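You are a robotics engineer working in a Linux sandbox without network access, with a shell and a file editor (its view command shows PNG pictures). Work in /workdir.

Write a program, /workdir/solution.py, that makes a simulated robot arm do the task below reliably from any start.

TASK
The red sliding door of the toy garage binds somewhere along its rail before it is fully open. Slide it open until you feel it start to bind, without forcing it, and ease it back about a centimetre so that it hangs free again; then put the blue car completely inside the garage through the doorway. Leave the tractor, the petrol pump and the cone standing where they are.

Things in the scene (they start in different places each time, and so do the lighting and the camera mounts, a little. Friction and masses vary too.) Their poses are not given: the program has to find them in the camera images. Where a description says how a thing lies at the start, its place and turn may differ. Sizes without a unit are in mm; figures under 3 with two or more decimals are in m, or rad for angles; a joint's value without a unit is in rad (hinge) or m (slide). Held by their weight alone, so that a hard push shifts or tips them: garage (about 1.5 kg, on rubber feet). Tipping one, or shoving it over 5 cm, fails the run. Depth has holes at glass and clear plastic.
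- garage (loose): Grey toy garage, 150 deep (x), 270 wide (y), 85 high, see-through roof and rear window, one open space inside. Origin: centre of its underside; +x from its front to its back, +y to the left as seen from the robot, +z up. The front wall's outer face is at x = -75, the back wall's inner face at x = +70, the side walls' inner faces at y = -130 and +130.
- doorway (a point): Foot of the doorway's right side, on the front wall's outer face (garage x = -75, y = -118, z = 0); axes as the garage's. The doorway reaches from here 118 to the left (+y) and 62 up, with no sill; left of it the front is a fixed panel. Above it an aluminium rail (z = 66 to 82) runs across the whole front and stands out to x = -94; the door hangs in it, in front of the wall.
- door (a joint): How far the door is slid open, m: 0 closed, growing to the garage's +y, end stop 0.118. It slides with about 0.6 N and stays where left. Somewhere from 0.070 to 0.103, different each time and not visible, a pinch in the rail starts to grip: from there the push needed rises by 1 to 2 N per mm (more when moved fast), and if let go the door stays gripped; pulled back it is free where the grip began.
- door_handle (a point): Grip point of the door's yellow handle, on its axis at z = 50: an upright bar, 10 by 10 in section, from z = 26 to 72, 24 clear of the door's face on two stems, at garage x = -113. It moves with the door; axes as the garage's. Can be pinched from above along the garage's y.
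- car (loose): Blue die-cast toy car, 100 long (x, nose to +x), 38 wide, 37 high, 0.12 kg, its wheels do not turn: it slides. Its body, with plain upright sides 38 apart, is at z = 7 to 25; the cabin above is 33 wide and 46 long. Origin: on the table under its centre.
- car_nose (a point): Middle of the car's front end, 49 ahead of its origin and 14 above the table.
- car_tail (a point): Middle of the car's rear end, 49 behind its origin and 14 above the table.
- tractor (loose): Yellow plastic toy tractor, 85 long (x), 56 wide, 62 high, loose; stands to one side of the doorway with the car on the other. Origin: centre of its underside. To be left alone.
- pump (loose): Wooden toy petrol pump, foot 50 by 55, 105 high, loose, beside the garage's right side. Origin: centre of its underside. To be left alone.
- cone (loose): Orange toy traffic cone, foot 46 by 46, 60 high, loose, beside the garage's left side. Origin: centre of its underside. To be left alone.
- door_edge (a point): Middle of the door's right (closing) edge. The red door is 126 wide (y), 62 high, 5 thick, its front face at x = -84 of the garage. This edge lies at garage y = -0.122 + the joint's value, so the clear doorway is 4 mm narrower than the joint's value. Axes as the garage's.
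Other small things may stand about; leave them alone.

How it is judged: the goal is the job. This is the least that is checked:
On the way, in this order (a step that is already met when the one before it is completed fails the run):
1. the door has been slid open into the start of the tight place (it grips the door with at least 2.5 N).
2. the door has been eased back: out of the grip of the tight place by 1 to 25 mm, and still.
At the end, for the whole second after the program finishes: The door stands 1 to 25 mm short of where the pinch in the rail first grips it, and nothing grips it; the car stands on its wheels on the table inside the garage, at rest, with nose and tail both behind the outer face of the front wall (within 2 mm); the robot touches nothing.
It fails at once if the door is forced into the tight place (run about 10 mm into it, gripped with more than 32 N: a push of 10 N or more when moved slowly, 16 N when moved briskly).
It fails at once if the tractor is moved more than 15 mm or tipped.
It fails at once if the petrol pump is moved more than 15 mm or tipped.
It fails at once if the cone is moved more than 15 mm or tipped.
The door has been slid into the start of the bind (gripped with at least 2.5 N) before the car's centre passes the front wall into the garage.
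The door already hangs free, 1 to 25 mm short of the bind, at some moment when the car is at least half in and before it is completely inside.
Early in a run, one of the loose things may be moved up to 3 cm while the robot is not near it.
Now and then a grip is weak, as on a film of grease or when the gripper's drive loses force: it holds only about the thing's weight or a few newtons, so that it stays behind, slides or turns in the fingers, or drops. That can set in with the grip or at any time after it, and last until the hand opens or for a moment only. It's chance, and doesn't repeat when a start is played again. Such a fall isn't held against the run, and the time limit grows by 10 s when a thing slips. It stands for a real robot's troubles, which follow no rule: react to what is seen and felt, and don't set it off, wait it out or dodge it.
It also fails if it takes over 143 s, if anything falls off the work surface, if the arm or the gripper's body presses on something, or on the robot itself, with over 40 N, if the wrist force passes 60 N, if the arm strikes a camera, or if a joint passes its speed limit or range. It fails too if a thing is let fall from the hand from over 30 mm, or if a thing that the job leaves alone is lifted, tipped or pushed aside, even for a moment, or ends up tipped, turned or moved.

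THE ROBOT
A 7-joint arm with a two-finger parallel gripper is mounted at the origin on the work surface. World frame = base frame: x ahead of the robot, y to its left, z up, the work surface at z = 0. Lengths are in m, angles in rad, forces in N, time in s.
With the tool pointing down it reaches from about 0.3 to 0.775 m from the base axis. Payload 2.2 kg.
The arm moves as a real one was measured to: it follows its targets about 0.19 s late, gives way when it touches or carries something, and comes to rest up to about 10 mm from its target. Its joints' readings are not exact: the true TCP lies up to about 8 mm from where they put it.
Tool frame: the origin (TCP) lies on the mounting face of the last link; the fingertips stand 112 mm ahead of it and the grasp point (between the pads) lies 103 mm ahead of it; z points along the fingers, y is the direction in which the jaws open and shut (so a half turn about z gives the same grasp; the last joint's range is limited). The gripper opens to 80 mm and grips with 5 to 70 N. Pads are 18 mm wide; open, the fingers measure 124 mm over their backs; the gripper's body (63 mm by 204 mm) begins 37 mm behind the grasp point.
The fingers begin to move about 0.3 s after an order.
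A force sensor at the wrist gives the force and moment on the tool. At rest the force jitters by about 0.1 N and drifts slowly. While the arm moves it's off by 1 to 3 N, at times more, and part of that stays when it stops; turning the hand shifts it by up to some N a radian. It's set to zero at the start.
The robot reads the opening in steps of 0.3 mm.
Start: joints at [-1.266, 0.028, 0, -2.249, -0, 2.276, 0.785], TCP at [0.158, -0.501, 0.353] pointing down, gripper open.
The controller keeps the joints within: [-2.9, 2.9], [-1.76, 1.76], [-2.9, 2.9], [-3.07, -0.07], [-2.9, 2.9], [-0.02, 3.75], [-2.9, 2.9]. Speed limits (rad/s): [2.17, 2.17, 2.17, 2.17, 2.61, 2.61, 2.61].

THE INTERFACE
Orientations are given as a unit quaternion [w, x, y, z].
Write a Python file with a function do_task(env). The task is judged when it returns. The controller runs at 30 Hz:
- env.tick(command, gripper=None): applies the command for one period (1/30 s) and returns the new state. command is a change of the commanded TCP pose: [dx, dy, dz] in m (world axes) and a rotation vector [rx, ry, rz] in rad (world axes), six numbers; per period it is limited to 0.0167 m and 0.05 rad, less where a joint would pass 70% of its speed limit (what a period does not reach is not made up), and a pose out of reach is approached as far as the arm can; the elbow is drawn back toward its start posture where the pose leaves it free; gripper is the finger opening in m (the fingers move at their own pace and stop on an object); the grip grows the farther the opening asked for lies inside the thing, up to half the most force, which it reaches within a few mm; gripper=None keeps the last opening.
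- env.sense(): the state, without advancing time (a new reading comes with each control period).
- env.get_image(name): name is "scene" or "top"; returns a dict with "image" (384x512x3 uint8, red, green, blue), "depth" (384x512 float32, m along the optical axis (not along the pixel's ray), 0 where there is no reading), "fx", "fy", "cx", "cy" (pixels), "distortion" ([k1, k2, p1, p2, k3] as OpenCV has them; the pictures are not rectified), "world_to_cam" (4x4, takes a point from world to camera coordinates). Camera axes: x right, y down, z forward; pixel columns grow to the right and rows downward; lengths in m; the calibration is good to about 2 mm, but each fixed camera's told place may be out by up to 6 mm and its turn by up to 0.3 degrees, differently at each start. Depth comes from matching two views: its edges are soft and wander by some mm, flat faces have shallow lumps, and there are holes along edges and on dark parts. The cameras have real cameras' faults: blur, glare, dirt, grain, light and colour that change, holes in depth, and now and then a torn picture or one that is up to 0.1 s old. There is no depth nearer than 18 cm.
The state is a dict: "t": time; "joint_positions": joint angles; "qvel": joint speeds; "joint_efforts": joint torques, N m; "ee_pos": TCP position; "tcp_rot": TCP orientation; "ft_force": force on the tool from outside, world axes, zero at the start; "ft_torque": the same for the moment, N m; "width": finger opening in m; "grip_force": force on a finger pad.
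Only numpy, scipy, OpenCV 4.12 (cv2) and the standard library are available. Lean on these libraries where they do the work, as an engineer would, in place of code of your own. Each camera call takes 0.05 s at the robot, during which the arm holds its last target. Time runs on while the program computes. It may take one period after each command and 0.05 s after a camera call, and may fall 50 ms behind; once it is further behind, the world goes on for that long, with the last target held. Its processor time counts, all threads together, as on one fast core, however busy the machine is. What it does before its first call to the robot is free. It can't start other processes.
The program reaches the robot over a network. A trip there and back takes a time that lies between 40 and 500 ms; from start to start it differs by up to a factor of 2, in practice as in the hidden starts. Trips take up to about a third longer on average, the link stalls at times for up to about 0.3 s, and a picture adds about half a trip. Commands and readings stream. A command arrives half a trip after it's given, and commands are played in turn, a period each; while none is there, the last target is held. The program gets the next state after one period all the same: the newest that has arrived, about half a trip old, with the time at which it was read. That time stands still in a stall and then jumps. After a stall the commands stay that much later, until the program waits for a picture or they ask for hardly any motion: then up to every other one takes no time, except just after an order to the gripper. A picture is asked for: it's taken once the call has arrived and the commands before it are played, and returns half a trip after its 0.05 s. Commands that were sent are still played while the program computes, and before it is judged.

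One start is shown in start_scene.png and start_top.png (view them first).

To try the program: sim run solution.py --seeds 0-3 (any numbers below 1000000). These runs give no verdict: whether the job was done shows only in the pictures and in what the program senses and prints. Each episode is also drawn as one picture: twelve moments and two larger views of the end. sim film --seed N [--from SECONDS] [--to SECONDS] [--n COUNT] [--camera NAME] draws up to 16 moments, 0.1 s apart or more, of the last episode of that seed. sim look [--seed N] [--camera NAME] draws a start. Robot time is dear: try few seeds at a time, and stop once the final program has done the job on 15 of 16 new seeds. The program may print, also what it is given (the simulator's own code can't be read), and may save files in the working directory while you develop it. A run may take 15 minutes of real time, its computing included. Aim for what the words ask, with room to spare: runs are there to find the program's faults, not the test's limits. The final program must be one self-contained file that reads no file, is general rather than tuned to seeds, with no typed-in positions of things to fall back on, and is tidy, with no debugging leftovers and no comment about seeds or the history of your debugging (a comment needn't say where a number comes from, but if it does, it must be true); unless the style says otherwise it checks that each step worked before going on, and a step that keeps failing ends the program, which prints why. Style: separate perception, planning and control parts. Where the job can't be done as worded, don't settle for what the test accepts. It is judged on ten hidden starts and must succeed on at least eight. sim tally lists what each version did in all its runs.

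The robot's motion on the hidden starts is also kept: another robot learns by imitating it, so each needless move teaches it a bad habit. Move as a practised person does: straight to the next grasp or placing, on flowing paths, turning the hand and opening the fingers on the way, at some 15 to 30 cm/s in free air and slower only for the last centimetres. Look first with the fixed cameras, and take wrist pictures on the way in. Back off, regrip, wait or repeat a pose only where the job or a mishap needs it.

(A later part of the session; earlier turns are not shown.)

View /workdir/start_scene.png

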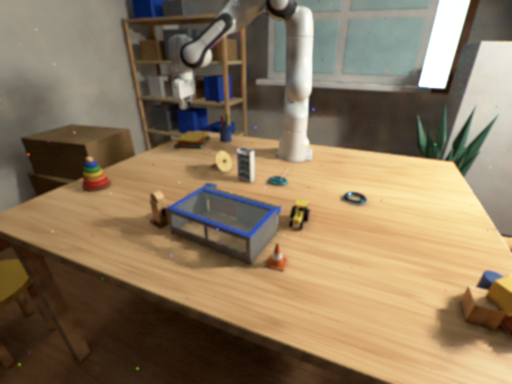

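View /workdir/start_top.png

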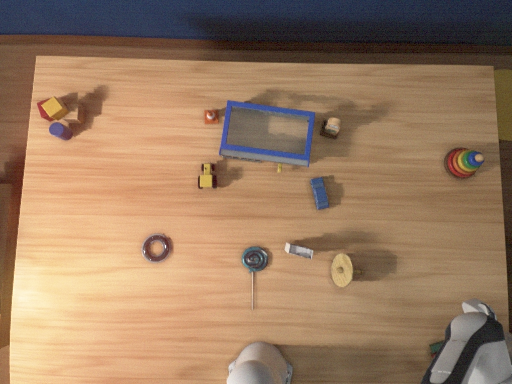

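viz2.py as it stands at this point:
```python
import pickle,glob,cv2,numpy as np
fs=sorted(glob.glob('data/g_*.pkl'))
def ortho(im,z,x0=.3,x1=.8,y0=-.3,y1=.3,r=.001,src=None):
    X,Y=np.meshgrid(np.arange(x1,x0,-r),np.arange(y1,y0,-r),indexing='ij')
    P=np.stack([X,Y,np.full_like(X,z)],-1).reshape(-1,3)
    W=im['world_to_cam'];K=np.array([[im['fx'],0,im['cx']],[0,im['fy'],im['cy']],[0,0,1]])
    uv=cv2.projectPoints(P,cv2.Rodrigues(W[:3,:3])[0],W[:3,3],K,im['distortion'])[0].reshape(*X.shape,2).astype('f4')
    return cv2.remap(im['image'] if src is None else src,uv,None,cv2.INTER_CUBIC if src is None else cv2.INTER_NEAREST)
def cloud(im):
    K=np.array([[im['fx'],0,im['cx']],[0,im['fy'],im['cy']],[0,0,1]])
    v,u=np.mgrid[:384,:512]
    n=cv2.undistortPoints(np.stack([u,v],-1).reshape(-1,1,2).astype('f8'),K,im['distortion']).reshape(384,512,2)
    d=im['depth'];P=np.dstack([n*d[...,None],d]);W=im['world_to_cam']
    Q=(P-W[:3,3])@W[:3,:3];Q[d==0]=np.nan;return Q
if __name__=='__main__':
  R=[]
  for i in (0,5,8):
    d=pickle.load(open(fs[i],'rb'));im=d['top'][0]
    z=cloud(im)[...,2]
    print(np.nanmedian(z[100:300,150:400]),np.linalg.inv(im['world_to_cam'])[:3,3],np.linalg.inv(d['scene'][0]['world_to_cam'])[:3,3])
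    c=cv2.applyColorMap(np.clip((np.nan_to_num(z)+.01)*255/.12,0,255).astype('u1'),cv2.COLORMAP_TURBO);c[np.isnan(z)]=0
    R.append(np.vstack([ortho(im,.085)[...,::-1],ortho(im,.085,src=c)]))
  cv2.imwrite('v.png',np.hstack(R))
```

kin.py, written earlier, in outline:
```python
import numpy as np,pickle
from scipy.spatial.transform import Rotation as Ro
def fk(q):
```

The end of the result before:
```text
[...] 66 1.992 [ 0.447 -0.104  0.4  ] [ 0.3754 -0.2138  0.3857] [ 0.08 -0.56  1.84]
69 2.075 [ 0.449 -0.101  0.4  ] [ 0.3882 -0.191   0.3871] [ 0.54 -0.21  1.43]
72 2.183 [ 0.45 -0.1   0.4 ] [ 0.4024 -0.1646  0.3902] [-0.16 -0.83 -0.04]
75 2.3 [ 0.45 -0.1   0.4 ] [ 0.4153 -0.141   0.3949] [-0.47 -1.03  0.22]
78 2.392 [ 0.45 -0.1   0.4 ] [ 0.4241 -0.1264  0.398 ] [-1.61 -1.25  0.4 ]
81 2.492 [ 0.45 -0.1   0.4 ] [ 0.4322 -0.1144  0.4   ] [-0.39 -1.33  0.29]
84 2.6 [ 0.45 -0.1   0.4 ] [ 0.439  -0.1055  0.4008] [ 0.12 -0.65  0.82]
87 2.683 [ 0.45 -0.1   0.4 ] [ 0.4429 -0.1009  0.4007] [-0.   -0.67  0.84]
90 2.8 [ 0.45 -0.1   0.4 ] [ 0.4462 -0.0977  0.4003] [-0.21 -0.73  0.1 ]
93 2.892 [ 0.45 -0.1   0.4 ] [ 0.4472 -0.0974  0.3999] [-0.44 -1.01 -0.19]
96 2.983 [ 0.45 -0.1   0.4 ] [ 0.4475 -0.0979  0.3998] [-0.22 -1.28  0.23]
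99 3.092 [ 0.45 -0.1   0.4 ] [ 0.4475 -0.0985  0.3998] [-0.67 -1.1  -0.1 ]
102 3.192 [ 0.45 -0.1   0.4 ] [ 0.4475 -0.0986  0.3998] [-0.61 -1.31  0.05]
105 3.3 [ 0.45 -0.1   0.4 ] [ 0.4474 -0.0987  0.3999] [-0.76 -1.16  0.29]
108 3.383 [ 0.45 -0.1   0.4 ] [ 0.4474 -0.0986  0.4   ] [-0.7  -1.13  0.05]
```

```bash
cd /workdir; cat > exp2.py <<'E'
import numpy as np, pickle
from scipy.spatial.transform import Rotation as Ro
def q2r(q): return Ro.from_quat([q[1],q[2],q[3],q[0]])
DOWN=Ro.from_euler('x',np.pi)
def ori(th,ps,ph=0): return Ro.from_euler('ZXY',[ps,ph,-th],degrees=True)*DOWN
def do_task(env):
    s=env.sense(); st={'p':s['ee_pos'].copy(),'R':q2r(s['tcp_rot'])}; log=[];ims=[]
    def go(tip,R,T,g=None,hold=0.8):
        p0,R0=st['p'],st['R'];rv=(R*R0.inv()).as_rotvec();n=int(T*30);last=0
        t0=p0+R0.apply([0,0,.112]);pl=p0
        for i in range(1,n+int(hold*30)+1):
            u=min(1,i/n);u=u**3*(10-15*u+6*u*u)
            Ru=Ro.from_rotvec(rv*u)*R0;p=t0+(tip-t0)*u-Ru.apply([0,0,.112])
            s=env.tick(np.r_[p-pl,rv*(u-last)],g);last=u;pl=p
            log.append((p,Ru.as_quat(),s))
        st['p'],st['R']=p,R
        print(tip,(s['ee_pos']-p).round(4),(q2r(s['tcp_rot'])*R.inv()).as_rotvec().round(3),s['joint_positions'].round(2),s['ft_force'].round(1))
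    def pic():
        ims.append((env.get_image('top'),env.get_image('scene'),env.sense()))
    P=np.array([.52,-.1,.13])
    go(P,ori(0,0),3,0.0);pic()
    go(P,ori(30,0),1.5);pic()
    go(P,ori(0,0),1.5,hold=0)
    go(P,ori(25,0,30),2)
    go(P,ori(50,15,15),2)
    go(P,ori(55,10),1.5);pic()
    go(P,ori(55,-10),1.5,hold=2);pic()
    go(P,ori(55,-30),1.5)
    go(P,ori(30,0),2)
    go(P,ori(0,0),2,hold=2)
    pickle.dump((log,ims),open('/workdir/data/exp2.pkl','wb'))
E
sim run exp2.py --seeds 4
```

```text
seed 4: ran (33.72 s)
  peaks (forces smoothed over 0.04 s; joint_speed as a share of its limit): {'wrist_N': 0.56, 'joint_speed': 0.69}
  printed:
    [ 0.52 -0.1   0.13] [-0.0032  0.001   0.0031] [-0.004  0.008 -0.01 ] [-0.47  0.24  0.28 -2.3  -0.12  2.53  0.69] [ 1.7 -0.1 -0.2]
    [ 0.52 -0.1   0.13] [0.0033 0.0008 0.0035] [-0.005  0.013  0.01 ] [-0.77  0.27  0.57 -2.6   0.13  3.32  0.39] [ 1.1 -0.5  0.1]
    [ 0.52 -0.1   0.13] [-0.0142  0.001  -0.    ] [ 0.011 -0.113  0.01 ] [-0.46  0.22  0.26 -2.39 -0.05  2.71  0.61] [ 1.9 -0.8  0.1]
    [ 0.52 -0.1   0.13] [0.0002 0.0001 0.0022] [-0.02   0.01  -0.003] [-0.71  0.25  0.43 -2.38  1.16  2.63 -0.43] [ 1.4 -0.7 -0.2]
    [ 0.52 -0.1   0.13] [ 0.0057 -0.002  -0.0026] [-0.008  0.018  0.003] [-0.54  0.25  0.26 -2.41  1.9   2.59 -1.43] [ 1.3 -0.9 -0.1]
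    [ 0.52 -0.1   0.13] [ 0.006  -0.0022 -0.0036] [0.007 0.001 0.012] [-0.29  0.23  0.05 -2.44  2.44  2.6  -1.99] [ 1.  -0.3  0.2]
    [ 0.52 -0.1   0.13] [-0.0003 -0.0059  0.0003] [-0.008  0.002  0.076] [ 0.57  0.27 -0.72 -2.45  2.88  2.64 -2.  ] [ 0.5 -0.2  0.3]
    [ 0.52 -0.1   0.13] [-0.0013 -0.0057 -0.0043] [0.017 0.011 0.057] [ 1.36  1.09 -1.22 -2.4   2.76  2.75 -0.77] [ 0.1  0.1 -0.2]
    [ 0.52 -0.1   0.13] [-0.0014 -0.0048 -0.0067] [0.014 0.014 0.037] [ 1.08  0.61 -1.18 -2.42  1.79  2.61 -0.78] [ 1.  -0.5  0.1]
    [ 0.52 -0.1   0.13] [ 0.0006 -0.0051 -0.0057] [0.055 0.018 0.04 ] [ 0.27  0.3  -0.46 -2.27  0.3   2.49  0.33] [ 1.2 -0.8 -0.1]
seed 4 drawn, picture: /workdir/pics/film_14_4.png
1 run
```

View /workdir/pics/film_14_4.png

```bash
cd /workdir; cat > v5.py <<'E'
from viz2 import *
log,ims=pickle.load(open('data/exp2.pkl','rb'))
R=[]
for t,sc,s in ims:
    z=cloud(t)[...,2]
    c=cv2.applyColorMap(np.clip((np.nan_to_num(z)-.1)*255/.25,0,255).astype('u1'),cv2.COLORMAP_TURBO);c[np.isnan(z)]=0
    R.append(np.vstack([cv2.resize(a[110:260,230:380],None,fx=3.3,fy=3.3,interpolation=cv2.INTER_CUBIC) for a in (t['image'][...,::-1],c)]))
cv2.imwrite('v.png',np.hstack(R))
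E
python3 v5.py
```

View /workdir/v.png

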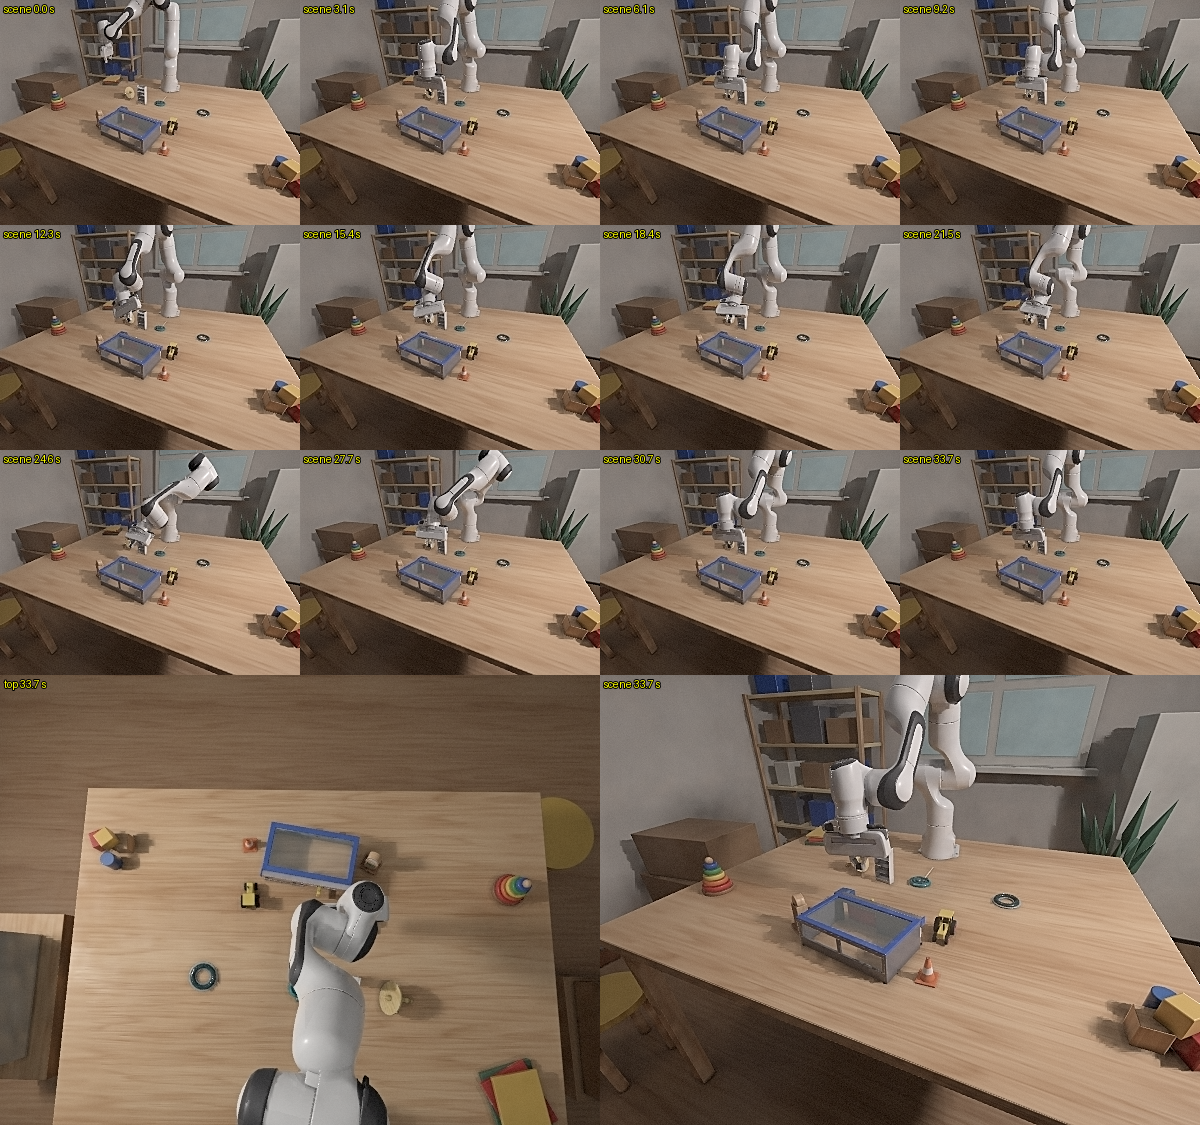

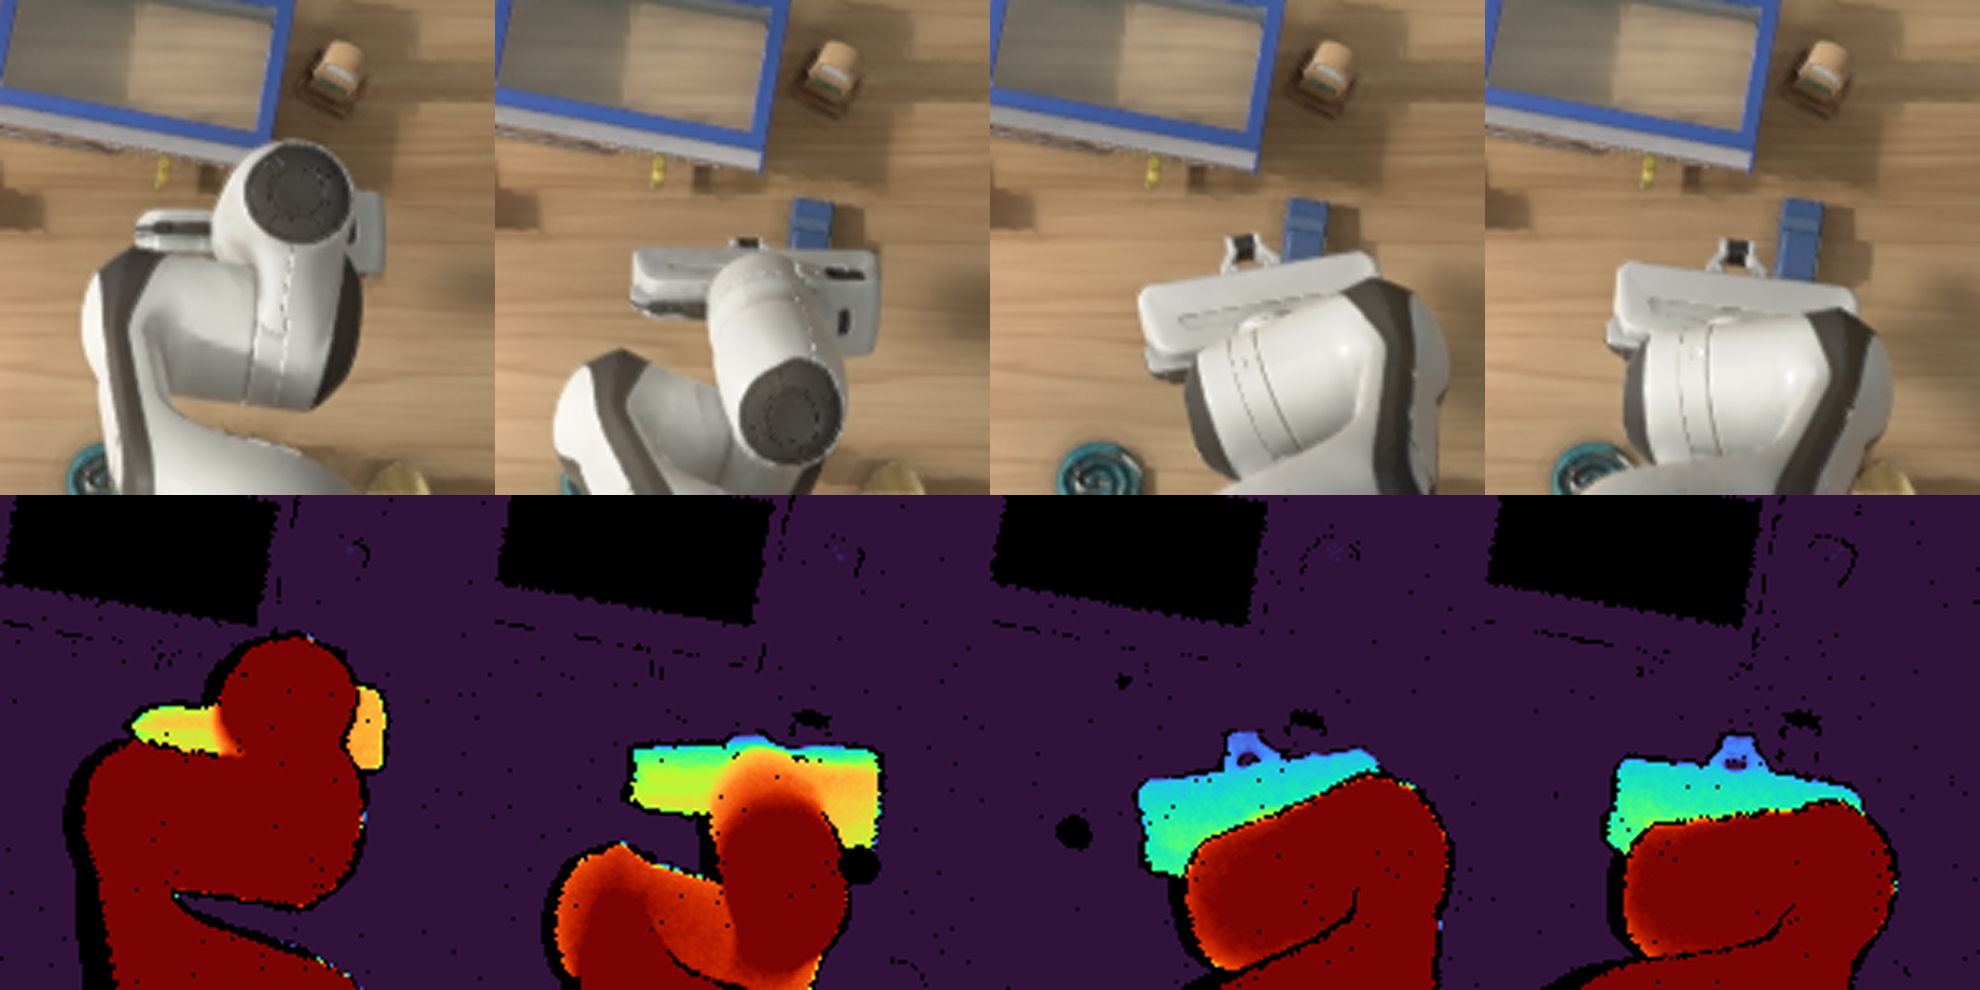

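```bash
cd /workdir; cat > geo.py <<'E'
from viz2 import *
from scipy.spatial import ConvexHull
from scipy.spatial.transform import Rotation as Ro
G=[(.671,.074,-11.4),(.601,.212,10.1),(.707,0,-10.4),(.582,-.133,-9.3),(.632,.02,-5.1),(.681,-.063,1.8),(.695,.07,-6.1),(.696,-.127,-2.7),(.685,-.011,6.2),(.599,.069,6.2),(.671,-.112,-8.4),(.677,-.064,-10.6)]
def gcloud(i):
    d=pickle.load(open(fs[i],'rb'));Q=cloud(d['top'][0]);Q[...,2]-=np.nanmedian(Q[100:300,150:400,2])
    Q=Q.reshape(-1,3);Q=Q[np.isfinite(Q[:,0])]
    return Ro.from_euler('z',-G[i][2],degrees=True).apply(Q-[*G[i][:2],0])*1e3
def sym(v): return np.array([(a*x,b*y,z) for x,y,z in v for a in(1,-1) for b in(1,-1)],float)
def cyl(r,z0,z1): a=np.arange(12)*np.pi/6;return np.array([(r*np.cos(t),r*np.sin(t),z) for t in a for z in(z0,z1)])
PARTS=[sym([(9,15,112),(9,15,92),(10.5,26,75),(10.5,26,66)]),sym([(17,96,66),(20,103,56),(21,101,10),(18,90,-8),(31.5,12,5),(31.5,12,-3)]),cyl(46,-5,-60),cyl(50,-60,-195),
 np.array([(x,y,z) for x in(-38,38) for y in(0,88) for z in(-5,-42)],float)]
EQ=[np.unique(ConvexHull(p).equations.round(5),axis=0) for p in PARTS]
V=np.vstack(PARTS)
def box(x0,x1,y0,y1,z0,z1,s=6):
    g=[np.linspace(a,b,max(2,int((b-a)/s)+1)) for a,b in((x0,x1),(y0,y1),(z0,z1))]
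    P=np.stack(np.meshgrid(*g,indexing='ij'),-1).reshape(-1,3)
    e=np.isclose(P,[x0,y0,z0])|np.isclose(P,[x1,y1,z1]);return P[e.sum(1)>=2]
def garage(q):
    return np.vstack([box(-94,-75,-137,60,66,82),box(-75,-70,-135,-118,0,85),box(-84,-79,-122+q,4+q,2,64),box(-118,-108,-64+q,-54+q,26,72),box(-108,-84,-62+q,-56+q,30,68)])
DOWN=Ro.from_euler('x',np.pi)
def ori(A): return (Ro.from_euler('ZXY',A[:,[1,2,0]]*[1,1,-1],degrees=True)*DOWN).as_matrix()
def clear(R,p,O):
    L=np.einsum('nji,nkj->nki',R,O[None]-p[:,None]).astype('f4')
    c=np.min([(L@e[:,:3].T.astype('f4')+e[:,3].astype('f4')).max(2).min(1) for e in EQ],0)
    return np.minimum(c,(R[:,2]@V[8:].T).min(1)+p[:,2]+3)
def place(A,x,y,z):
    R=ori(A);c=np.einsum('nij,kj->nki',R,np.array([(9,15,112),(9,-15,112.),(-9,15,112),(-9,-15,112)]))
    p=np.zeros((len(A),3));p[:,0]=x-c[...,0].max(1);p[:,1]=y-c[...,1].mean(1);p[:,2]=z-c[...,2].min(1);return R,p
if __name__=='__main__':
    import sys
    H=[]
    for i in (5,6,7,8,9,10):
        Q=gcloud(i);m=(Q[:,0]>-230)&(Q[:,0]<-100)&(Q[:,1]<-130)&(Q[:,1]>-250)&(Q[:,2]>12);T=Q[m]
        print(i,'cab x',T[T[:,2]>52,0].min().round(),T[T[:,2]>52,0].max().round(),'y',T[T[:,2]>52,1].max().round(),'all y',T[:,1].max().round(),'x',T[:,0].max().round(),'hood z',np.percentile(T[T[:,0]>T[:,0].max()-25,2],90).round())
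        H.append(T[::2])
    A=np.array([(t,s,f) for t in range(0,71,5) for s in range(-10,61,5) for f in range(-30,16,5)],float)
    for name,T in(('none',np.zeros((0,3))),('tr5',H[0]),('tr10',H[5])):
      for q in(61,85):
        O=np.vstack([garage(q),T]);print(name,q)
        for x in(-180,-160,-140,-120,-100,-85,-75,-66):
            R,p=place(A,x,-120+q/2 if q<70 else -86,5);c=np.concatenate([clear(R[k:k+200],p[k:k+200],O) for k in range(0,len(A),200)])
            o=np.argsort(-np.minimum(c,12)+.001*np.abs(A-[55,15,0]).sum(1))[:4];print('  ',x,[(*A[k].astype(int).tolist(),round(float(c[k]))) for k in o])
E
time python3 geo.py
```

```text
5 cab x -196.0 -163.0 y -186.0 all y -169.0 x -121.0 hood z 37.0
6 cab x -207.0 -174.0 y -170.0 all y -158.0 x -134.0 hood z 37.0
7 cab x -191.0 -156.0 y -181.0 all y -162.0 x -112.0 hood z 36.0
8 cab x -186.0 -154.0 y -173.0 all y -160.0 x -112.0 hood z 37.0
9 cab x -195.0 -161.0 y -172.0 all y -158.0 x -119.0 hood z 36.0
10 cab x -193.0 -160.0 y -175.0 all y -161.0 x -114.0 hood z 36.0
none 61
   -180 [(55, 15, 0, 28), (60, 15, 0, 24), (55, 20, 0, 28), (55, 15, -5, 21)]
   -160 [(55, 15, 0, 28), (60, 15, 0, 24), (55, 20, 0, 28), (55, 15, -5, 21)]
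   -140 [(55, 15, 0, 28), (55, 20, 0, 28), (50, 15, 0, 31), (55, 15, 5, 21)]
   -120 [(55, 15, 0, 28), (50, 15, 0, 31), (55, 15, -5, 21), (60, 15, 0, 24)]
   -100 [(55, 15, 0, 21), (50, 15, 0, 19), (55, 20, 0, 23), (55, 10, 0, 18)]
   -85 [(55, 15, 0, 12), (55, 15, 5, 13), (55, 10, 5, 13), (65, 15, 0, 12)]
   -75 [(70, 15, 0, 12), (70, 10, 0, 12), (65, 15, 0, 12), (70, 20, 0, 11)]
   -66 [(70, 15, -5, 9), (65, 15, -5, 9), (65, 20, -5, 8), (70, 20, -5, 8)]
none 85
   -180 [(55, 15, 0, 28), (60, 15, 0, 24), (55, 20, 0, 28), (55, 15, -5, 21)]
   -160 [(55, 15, 0, 28), (60, 15, 0, 24), (55, 20, 0, 28), (55, 15, -5, 21)]
   -140 [(55, 15, 0, 28), (60, 15, 0, 24), (55, 15, -5, 21), (55, 15, 5, 21)]
   -120 [(55, 15, 0, 28), (50, 15, 0, 31), (55, 15, 5, 21), (55, 20, 0, 28)]
   -100 [(55, 15, 0, 25), (50, 15, 0, 26), (55, 10, 0, 25), (55, 20, 0, 27)]
   -85 [(55, 15, 0, 18), (55, 10, 0, 18), (55, 15, 5, 18), (55, 15, -5, 16)]
   -75 [(55, 15, 0, 12), (60, 15, 0, 14), (55, 10, 0, 14), (60, 10, 0, 14)]
   -66 [(65, 10, -5, 12), (70, 10, 0, 11), (65, 10, 0, 10), (65, 15, -5, 10)]
tr5 61
   -180 [(60, 5, 0, 13), (55, 10, -10, 13), (55, 5, -5, 14), (55, 0, 0, 17)]
   -160 [(55, -5, -5, 15), (55, -10, 0, 18), (55, 0, -10, 13), (60, -5, 0, 13)]
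   -140 [(55, -10, -10, 13), (45, -5, -10, 12), (45, -10, -5, 13), (50, -10, -10, 17)]
   -120 [(35, 15, -15, 16), (30, 15, -10, 14), (40, 20, -15, 14), (40, 25, -15, 16)]
   -100 [(45, 15, -15, 13), (45, 20, -10, 12), (40, 15, -10, 15), (30, 15, -5, 13)]
   -85 [(45, 15, -5, 10), (50, 15, -10, 10), (45, 10, -10, 10), (45, 10, -15, 10)]
   -75 [(55, 10, -10, 7), (55, 10, -15, 6), (55, 15, -15, 6), (55, 15, -10, 5)]
   -66 [(60, 10, -15, 2), (60, 10, -10, 1), (50, 20, 0, 0), (60, 15, -15, 0)]
tr5 85
   -180 [(55, 0, 0, 17), (55, 5, -5, 16), (55, 10, -10, 13), (60, 5, 0, 14)]
   -160 [(55, 0, -10, 13), (60, -5, 0, 13), (55, -10, 0, 18), (55, -5, -5, 18)]
   -140 [(55, -10, -5, 13), (55, -10, -10, 13), (50, -10, -5, 13), (45, -5, -10, 13)]
   -120 [(40, 15, -15, 13), (40, 25, -10, 13), (35, 20, -10, 13), (30, 15, -10, 15)]
   -100 [(45, 20, -10, 14), (45, 15, -15, 13), (40, 15, -10, 16), (35, 15, -10, 13)]
   -85 [(50, 10, -10, 11), (50, 15, -15, 10), (50, 10, -15, 10), (45, 10, -15, 10)]
   -75 [(50, 10, -5, 7), (55, 10, -10, 7), (55, 10, -15, 6), (55, 5, -10, 6)]
   -66 [(55, 5, -5, 4), (60, 5, -10, 3), (45, 0, 0, 3), (50, 5, -5, 2)]
tr10 61
   -180 [(55, 5, 0, 13), (55, 0, 0, 19), (60, 5, 0, 16), (65, 10, 5, 12)]
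   -160 [(55, -10, 0, 19), (60, -5, 0, 13), (55, -10, 5, 16), (55, -5, -10, 13)]
   -140 [(45, -10, -15, 13), (25, 15, -20, 13), (40, -10, -15, 14), (30, 25, -20, 14)]
   -120 [(20, 15, -5, 12), (25, 15, -10, 12), (30, 15, -15, 14), (35, 20, -15, 12)]
   -100 [(40, 20, -10, 12), (40, 15, -15, 16), (35, 15, -10, 14), (40, 10, -15, 14)]
   -85 [(45, 10, -10, 10), (45, 10, -15, 10), (50, 15, -15, 10), (50, 10, -15, 10)]
   -75 [(50, 10, -15, 5), (55, 10, -15, 5), (50, 10, -10, 5), (55, 15, -15, 4)]
   -66 [(55, 10, -10, -1), (55, 10, -15, -1), (55, 10, -20, -1), (55, 15, -15, -1)]
tr10 85
   -180 [(55, 5, 0, 13), (55, 0, 0, 19), (60, 5, 0, 15), (65, 5, 0, 18)]
   -160 [(60, -5, 0, 13), (55, -10, 0, 20), (50, -10, 0, 18), (65, -5, 0, 15)]
   -140 [(55, -10, -10, 13), (50, -10, -10, 12), (45, -5, -15, 12), (45, -10, -15, 13)]
   -120 [(35, 20, -15, 14), (30, 20, -10, 13), (20, 15, -5, 13), (25, 15, -10, 13)]
   -100 [(40, 15, -10, 12), (45, 15, -15, 12), (40, 15, -15, 16), (40, 20, -10, 13)]
   -85 [(50, 15, -15, 10), (50, 10, -15, 10), (45, 10, -15, 10), (45, 10, -10, 9)]
   -75 [(55, 15, -15, 5), (55, 10, -15, 5), (50, 10, -15, 5), (50, 10, -10, 4)]
   -66 [(50, 5, -5, 2), (55, 10, -15, 1), (45, 5, 0, 1), (60, 5, -15, 1)]

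real	0m30.437s
user	0m31.567s
sys	0m0.168s
```

```bash
cd /workdir; cat > v6.py <<'E'
from viz2 import *
from scipy.spatial.transform import Rotation as Ro
from scipy.optimize import least_squares
from geo import G
def samp(im,P,src=None):
    W=im['world_to_cam'];K=np.array([[im['fx'],0,im['cx']],[0,im['fy'],im['cy']],[0,0,1]])
    uv=cv2.projectPoints(P.reshape(-1,3),cv2.Rodrigues(W[:3,:3])[0],W[:3,3],K,im['distortion'])[0].reshape(*P.shape[:2],2).astype('f4')
    return cv2.remap(im['image'] if src is None else src,uv,None,cv2.INTER_LINEAR)
A=[]
for i,f in enumerate(fs):
    d=pickle.load(open(f,'rb'))
    out=[]
    for im in d['top']:
        Q=cloud(im).reshape(-1,3);m=(Q[:,0]>.25)&(Q[:,0]<.85)&(abs(Q[:,1])<.4)&(abs(Q[:,2])<.015);P=Q[m]
        B=np.c_[P[:,0]-.55,P[:,1],np.ones(len(P))];c=np.linalg.lstsq(B,P[:,2])[0]
        r=(Q[:,2]>.07)&(Q[:,2]<.1)&(np.hypot(Q[:,0]-G[i][0],Q[:,1]-G[i][1])<.16)
        out.append((np.degrees(c[:2]).round(2).tolist(),round(c[2]*1e3,1).item(),round(np.median(Q[r,2]-np.c_[Q[r,0]-.55,Q[r,1],np.ones(r.sum())]@c)*1e3,1).item()))
    print(i,out,(P[:,2]-B@c).std().round(4), np.abs(cv2.GaussianBlur(d['top'][0]['image'].astype('f4')-d['top'][2]['image'],(0,0),2))[60:280,140:400].max().round())
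    im=d['top'][0]
    X,Y=np.meshgrid(np.arange(.1,-.14,-.0005),np.arange(.16,-.16,-.0005),indexing='ij')
    P=Ro.from_euler('z',G[i][2],degrees=True).apply(np.dstack([X,Y,X*0+.085+c[2]]).reshape(-1,3))+[*G[i][:2],0]
    o=samp(im,P.reshape(*X.shape,3)).astype('f4');A.append(o)
o=np.mean(A,0);b=(o[...,2]-o[...,0])/(o[...,2]+o[...,0])
print('x',[(round(X[k,0]*1e3),round(float(b[k,150:500].mean()),2)) for k in list(range(36,100,4))+list(range(296,400,4))])
print('y',[(round(Y[0,k]*1e3),round(float(b[120:280,k].mean()),2)) for k in list(range(36,100,4))+list(range(544,608,4))])
log,ims=pickle.load(open('data/exp2.pkl','rb'))
t,_,s=ims[0];q=s['tcp_rot'];R=Ro.from_quat([*q[1:],q[0]])
L=R.inv().apply(cloud(t).reshape(-1,3)-s['ee_pos'])*1e3;r=np.hypot(L[:,0],L[:,1])
for a in range(0,50,5): m=(r>a)&(r<a+5)&(L[:,2]<-100);print(a,np.median(L[m,2]).round(1),m.sum())
X,Y=np.meshgrid(np.arange(.06,-.06,-.00025),np.arange(-.06,.06,.00025),indexing='ij')
o2=samp(t,(R.apply(np.dstack([X,Y,X*0-.186]).reshape(-1,3))+s['ee_pos']).reshape(*X.shape,3))
cv2.imwrite('v.png',np.hstack([o[:480,:,::-1].astype('u1'),o2[:480,:,::-1]]))
E
python3 v6.py
```

View /workdir/v.png

```bash
cd /workdir; cat > ctl.py <<'E'
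from kin import *
LO=np.array([-2.9,-1.76,-2.9,-3.07,-2.9,-.02,-2.9]);HI=np.array([2.9,1.76,2.9,-.07,2.9,3.75,2.9])
def simq(P,Rs,q,k,lam=1e-4,W=np.ones(7)):
    out=[]
    for p,R in zip(P,Rs):
        for it in range(2):
            T,F=fk(q);e=np.r_[p-T[:3,3],Ro.from_matrix(R@T[:3,:3].T).as_rotvec()]
            J=np.array([np.r_[np.cross(f[:3,2],T[:3,3]-f[:3,3]),f[:3,2]] for f in F]).T
            Ji=J.T@np.linalg.inv(J@J.T+lam*np.eye(6))
            q=np.clip(q+Ji@e+(np.eye(7)-np.linalg.pinv(J)@J)@((Q0-q)*W)*k/2,LO,HI)
        out.append(q)
    return np.array(out)
if __name__=='__main__':
    log,ims=pickle.load(open('data/exp2.pkl','rb'))
    P=[l[0] for l in log];Rs=[Ro.from_quat(l[1]).as_matrix() for l in log];M=np.array([l[2]['joint_positions'] for l in log])
    for k in(0,.005,.01,.02,.05,.1):
        S=simq(P,Rs,Q0,k);print(k,np.abs(S[:420]-M[14:434]).mean(0).round(3),np.abs(S[420:-14]-M[434:]).mean(0).round(3))
    for i in range(0,len(M),15):print(i,M[i].round(2))
E
python3 ctl.py
```

```text
0 [([-0.12, 0.13], 1.2, 83.1), ([-0.09, 0.12], 1.2, 82.9), ([-0.09, 0.13], 1.2, 82.9)] 0.0037 0.0
1 [([-0.14, 0.33], -4.3, 83.7), ([-0.14, 0.34], -4.4, 83.3), ([-0.15, 0.34], -4.4, 83.5)] 0.0039 0.0
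2 [([-0.17, -0.01], -3.5, 83.4), ([-0.18, 0.04], -3.4, 83.1), ([-0.16, -0.01], -3.6, 83.2)] 0.0041 7.0
3 [([0.12, 0.03], 5.6, 83.6), ([0.1, 0.02], 5.6, 83.5), ([0.11, 0.03], 5.6, 83.4)] 0.0035 10.0
4 [([-0.1, 0.03], -2.2, 83.6), ([-0.11, 0.03], -2.1, 83.3), ([-0.1, 0.03], -2.2, 83.4)] 0.004 0.0
5 [([-0.08, -0.15], 3.1, 83.4), ([-0.08, -0.16], 3.0, 83.3), ([-0.1, -0.14], 3.0, 83.5)] 0.0037 2.0
6 [([0.11, -0.03], 0.9, 83.4), ([0.14, -0.02], 0.9, 83.4), ([0.1, -0.03], 1.0, 83.3)] 0.0038 2.0
7 [([-0.04, -0.23], 0.9, 83.1), ([-0.02, -0.23], 0.9, 83.4), ([-0.01, -0.23], 0.7, 83.6)] 0.0038 10.0
8 [([-0.03, -0.01], -1.1, 83.3), ([-0.02, 0.01], -1.1, 83.5), ([-0.05, -0.01], -1.1, 83.2)] 0.004 15.0
9 [([-0.07, 0.03], 2.7, 83.3), ([-0.08, 0.04], 2.7, 83.4), ([-0.07, 0.03], 2.7, 83.3)] 0.0037 13.0
10 [([-0.16, 0.2], -3.1, 83.3), ([-0.15, 0.18], -3.1, 83.5), ([-0.13, 0.19], -3.1, 83.2)] 0.0041 2.0
11 [([-0.3, 0.02], 2.2, 83.4), ([-0.23, -0.03], 2.1, 83.4), ([-0.24, -0.01], 2.2, 83.2)] 0.0038 15.0
x [(82, -0.19), (80, -0.18), (78, -0.13), (76, -0.03), (74, 0.13), (72, 0.27), (70, 0.36), (68, 0.39), (66, 0.39), (64, 0.38), (62, 0.34), (60, 0.25), (58, 0.14), (56, 0.06), (54, 0.01), (52, -0.02), (-48, -0.11), (-50, -0.11), (-52, -0.11), (-54, -0.11), (-56, -0.08), (-58, -0.02), (-60, 0.09), (-62, 0.23), (-64, 0.33), (-66, 0.38), (-68, 0.4), (-70, 0.4), (-72, 0.38), (-74, 0.33), (-76, 0.22), (-78, 0.11), (-80, 0.04), (-82, 0.02), (-84, 0.01), (-86, 0.01), (-88, 0.01), (-90, 0.01), (-92, -0.01), (-94, -0.05), (-96, -0.1), (-98, -0.15)]
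y [(142, -0.21), (140, -0.16), (138, -0.07), (136, 0.08), (134, 0.24), (132, 0.35), (130, 0.39), (128, 0.4), (126, 0.39), (124, 0.36), (122, 0.29), (120, 0.16), (118, 0.03), (116, -0.04), (114, -0.06), (112, -0.07), (-112, -0.12), (-114, -0.1), (-116, -0.05), (-118, 0.04), (-120, 0.17), (-122, 0.31), (-124, 0.39), (-126, 0.42), (-128, 0.42), (-130, 0.4), (-132, 0.36), (-134, 0.25), (-136, 0.06), (-138, -0.11), (-140, -0.21), (-142, -0.24)]
0 -176.1 16
5 -175.8 49
10 -176.9 84
15 -176.0 119
20 -176.2 144
25 -176.2 172
30 -175.3 172
35 -170.9 183
40 -147.9 187
45 -168.0 82
```

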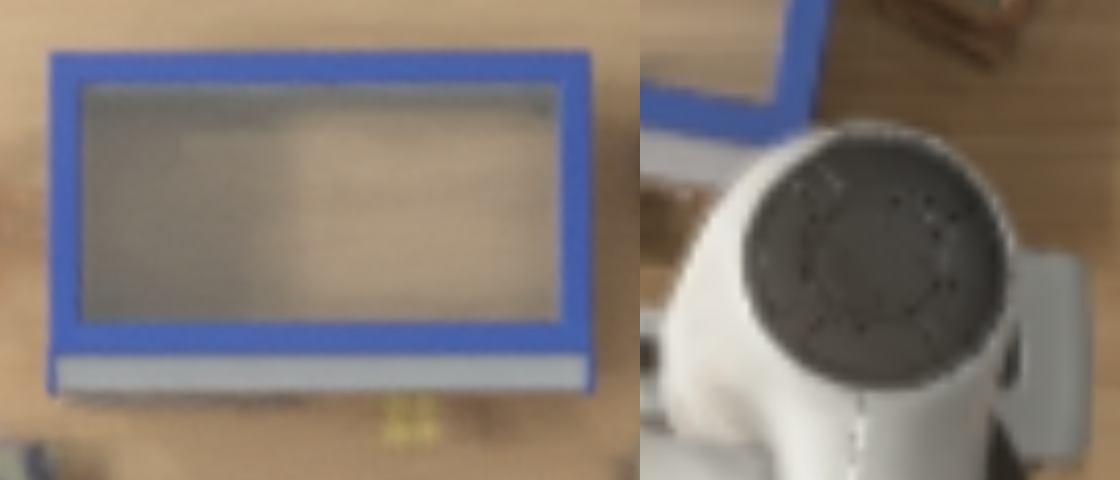

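```text
0 [0.442 0.206 0.435 0.06  0.446 0.223 0.28 ] [0.826 0.453 0.746 0.294 2.733 1.088 2.358]
0.005 [0.438 0.196 0.42  0.065 0.499 0.222 0.33 ] [1.186 0.327 1.064 0.163 2.329 0.823 1.911]
0.01 [0.435 0.191 0.407 0.067 0.547 0.223 0.373] [1.158 0.323 1.04  0.172 2.273 0.828 1.871]
0.02 [0.433 0.188 0.391 0.066 0.621 0.227 0.438] [1.141 0.326 1.033 0.178 2.204 0.83  1.816]
0.05 [0.434 0.192 0.376 0.064 0.718 0.235 0.521] [1.171 0.326 1.075 0.178 2.142 0.831 1.758]
0.1 [0.438 0.199 0.373 0.063 0.761 0.237 0.556] [1.201 0.323 1.108 0.176 2.129 0.831 1.74 ]
0 [-1.27  0.03  0.   -2.25  0.    2.28  0.79]
15 [-1.27  0.03  0.   -2.25  0.    2.28  0.79]
30 [-1.25  0.02  0.02 -2.26 -0.    2.28  0.78]
45 [-1.14 -0.04  0.11 -2.4   0.    2.35  0.74]
60 [-0.94 -0.06  0.25 -2.52  0.    2.45  0.71]
75 [-0.73  0.05  0.35 -2.48 -0.04  2.52  0.71]
90 [-0.57  0.21  0.35 -2.34 -0.12  2.53  0.71]
105 [-0.5   0.24  0.3  -2.31 -0.12  2.53  0.7 ]
120 [-0.42  0.24  0.23 -2.3  -0.12  2.53  0.69]
135 [-0.41  0.24  0.21 -2.3  -0.11  2.55  0.68]
150 [-0.41  0.24  0.21 -2.44  0.02  2.92  0.56]
165 [-0.72  0.25  0.54 -2.59  0.18  3.29  0.38]
180 [-0.77  0.27  0.57 -2.6   0.14  3.32  0.38]
195 [-0.77  0.27  0.56 -2.6   0.08  3.32  0.43]
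210 [-0.69  0.26  0.47 -2.57  0.06  3.23  0.46]
225 [-0.48  0.22  0.27 -2.41 -0.04  2.76  0.6 ]
240 [-0.41  0.23  0.21 -2.32 -0.07  2.57  0.63]
255 [-0.39  0.24  0.19 -2.32 -0.02  2.57  0.6 ]
270 [-0.51  0.24  0.29 -2.36  0.42  2.67  0.24]
285 [-0.69  0.24  0.43 -2.38  0.99  2.67 -0.27]
300 [-0.71  0.25  0.44 -2.38  1.15  2.63 -0.42]
315 [-0.7   0.25  0.42 -2.38  1.16  2.63 -0.43]
330 [-0.67  0.25  0.39 -2.38  1.18  2.62 -0.44]
345 [-0.66  0.25  0.38 -2.38  1.31  2.62 -0.62]
360 [-0.64  0.25  0.37 -2.39  1.65  2.63 -1.07]
375 [-0.6   0.25  0.32 -2.41  1.87  2.61 -1.38]
390 [-0.55  0.25  0.27 -2.41  1.9   2.59 -1.43]
405 [-0.51  0.25  0.23 -2.41  1.91  2.59 -1.43]
420 [-0.48  0.24  0.2  -2.41  1.95  2.58 -1.47]
435 [-0.41  0.23  0.15 -2.42  2.22  2.59 -1.76]
450 [-0.33  0.23  0.09 -2.44  2.43  2.6  -1.98]
465 [-0.25  0.23  0.02 -2.44  2.44  2.6  -1.99]
480 [-0.25  0.23  0.01 -2.44  2.44  2.6  -1.99]
495 [-0.2   0.23 -0.02 -2.44  2.6   2.61 -2.05]
510 [ 0.11  0.22 -0.3  -2.44  2.87  2.64 -2.13]
525 [ 0.56  0.27 -0.71 -2.45  2.88  2.64 -2.  ]
540 [ 0.57  0.27 -0.72 -2.45  2.88  2.64 -2.  ]
555 [ 0.57  0.27 -0.72 -2.45  2.88  2.64 -2.  ]
570 [ 0.57  0.27 -0.72 -2.45  2.88  2.64 -2.  ]
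585 [ 0.57  0.27 -0.73 -2.45  2.88  2.64 -2.  ]
600 [ 1.    0.44 -1.09 -2.47  2.88  2.64 -1.7 ]
615 [ 1.28  0.86 -1.21 -2.43  2.87  2.72 -1.13]
630 [ 1.33  1.04 -1.22 -2.4   2.8   2.75 -0.85]
645 [ 1.37  1.14 -1.23 -2.4   2.74  2.75 -0.7 ]
660 [ 1.39  1.2  -1.23 -2.4   2.69  2.72 -0.61]
675 [ 1.39  1.19 -1.27 -2.45  2.51  2.59 -0.6 ]
690 [ 1.3   0.99 -1.31 -2.45  2.14  2.48 -0.68]
705 [ 1.18  0.77 -1.29 -2.43  1.86  2.48 -0.74]
720 [ 1.1   0.63 -1.2  -2.42  1.8   2.59 -0.78]
735 [ 0.99  0.51 -1.08 -2.41  1.76  2.7  -0.81]
750 [ 0.86  0.42 -0.95 -2.4   1.62  2.78 -0.76]
765 [ 0.8   0.38 -0.91 -2.4   1.06  2.75 -0.27]
780 [ 0.75  0.38 -0.91 -2.32  0.67  2.54  0.06]
795 [ 0.63  0.38 -0.81 -2.28  0.51  2.48  0.18]
810 [ 0.5   0.34 -0.68 -2.27  0.43  2.48  0.24]
825 [ 0.38  0.32 -0.57 -2.27  0.36  2.48  0.29]
840 [ 0.29  0.3  -0.48 -2.27  0.31  2.49  0.32]
```

```bash
cd /workdir; cat > ctl2.py <<'E'
from ctl import *
log,ims=pickle.load(open('data/exp2.pkl','rb'))
P=[l[0] for l in log];Rs=[Ro.from_quat(l[1]).as_matrix() for l in log];M=np.array([l[2]['joint_positions'] for l in log])
for W in([0,0,1,0,0,0,0],[0,1,1,1,0,0,0],[0,0,1,0,1,0,0]):
  for k in(.01,.02,.04,.08):
    S=simq(P[:480],Rs[:480],Q0,k,W=np.array(W));print(W,k,np.abs(S[:480]-M[14:494]).mean(0).round(3),S[170].round(2),S[300].round(2))
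E
python3 ctl2.py
```

```text
[0, 0, 1, 0, 0, 0, 0] 0.01 [0.137 0.018 0.137 0.016 0.051 0.03  0.05 ] [-0.74  0.27  0.51 -2.61 -0.05  3.35  0.55] [-0.89  0.28  0.61 -2.38  1.13  2.65 -0.43]
[0, 0, 1, 0, 0, 0, 0] 0.02 [0.037 0.018 0.037 0.018 0.029 0.023 0.026] [-0.77  0.28  0.56 -2.61  0.07  3.35  0.45] [-0.64  0.25  0.36 -2.37  1.2   2.59 -0.46]
[0, 0, 1, 0, 0, 0, 0] 0.04 [0.108 0.02  0.11  0.018 0.05  0.031 0.037] [-0.8   0.29  0.62 -2.6   0.21  3.35  0.32] [-0.46  0.24  0.17 -2.37  1.24  2.56 -0.48]
[0, 0, 1, 0, 0, 0, 0] 0.08 [0.158 0.02  0.161 0.018 0.07  0.035 0.052] [-0.82  0.29  0.65 -2.6   0.28  3.35  0.26] [-0.35  0.23  0.06 -2.37  1.26  2.53 -0.49]
[0, 1, 1, 1, 0, 0, 0] 0.01 [0.124 0.017 0.125 0.016 0.048 0.027 0.048] [-0.75  0.27  0.51 -2.61 -0.04  3.35  0.54] [-0.87  0.28  0.59 -2.38  1.14  2.65 -0.43]
[0, 1, 1, 1, 0, 0, 0] 0.02 [0.041 0.018 0.04  0.018 0.029 0.024 0.025] [-0.78  0.28  0.57 -2.61  0.08  3.35  0.44] [-0.62  0.25  0.34 -2.37  1.21  2.59 -0.47]
[0, 1, 1, 1, 0, 0, 0] 0.04 [0.114 0.02  0.117 0.018 0.054 0.032 0.04 ] [-0.81  0.29  0.63 -2.6   0.23  3.35  0.31] [-0.44  0.24  0.16 -2.37  1.24  2.55 -0.48]
[0, 1, 1, 1, 0, 0, 0] 0.08 [0.163 0.021 0.166 0.018 0.076 0.036 0.057] [-0.83  0.29  0.67 -2.6   0.32  3.35  0.23] [-0.34  0.23  0.05 -2.37  1.27  2.53 -0.49]
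[0, 0, 1, 0, 1, 0, 0] 0.01 [0.163 0.02  0.164 0.016 0.046 0.037 0.05 ] [-0.75  0.28  0.52 -2.61 -0.03  3.35  0.53] [-0.92  0.29  0.65 -2.38  1.12  2.66 -0.42]
[0, 0, 1, 0, 1, 0, 0] 0.02 [0.05  0.016 0.048 0.017 0.024 0.02  0.03 ] [-0.77  0.28  0.56 -2.61  0.06  3.35  0.45] [-0.77  0.26  0.49 -2.38  1.17  2.62 -0.45]
[0, 0, 1, 0, 1, 0, 0] 0.04 [0.038 0.017 0.038 0.018 0.037 0.021 0.036] [-0.78  0.28  0.57 -2.61  0.08  3.35  0.43] [-0.67  0.25  0.39 -2.37  1.2   2.6  -0.46]
[0, 0, 1, 0, 1, 0, 0] 0.08 [0.096 0.017 0.097 0.018 0.058 0.025 0.049] [-0.75  0.28  0.52 -2.61 -0.02  3.35  0.53] [-0.59  0.24  0.31 -2.37  1.21  2.58 -0.47]
```

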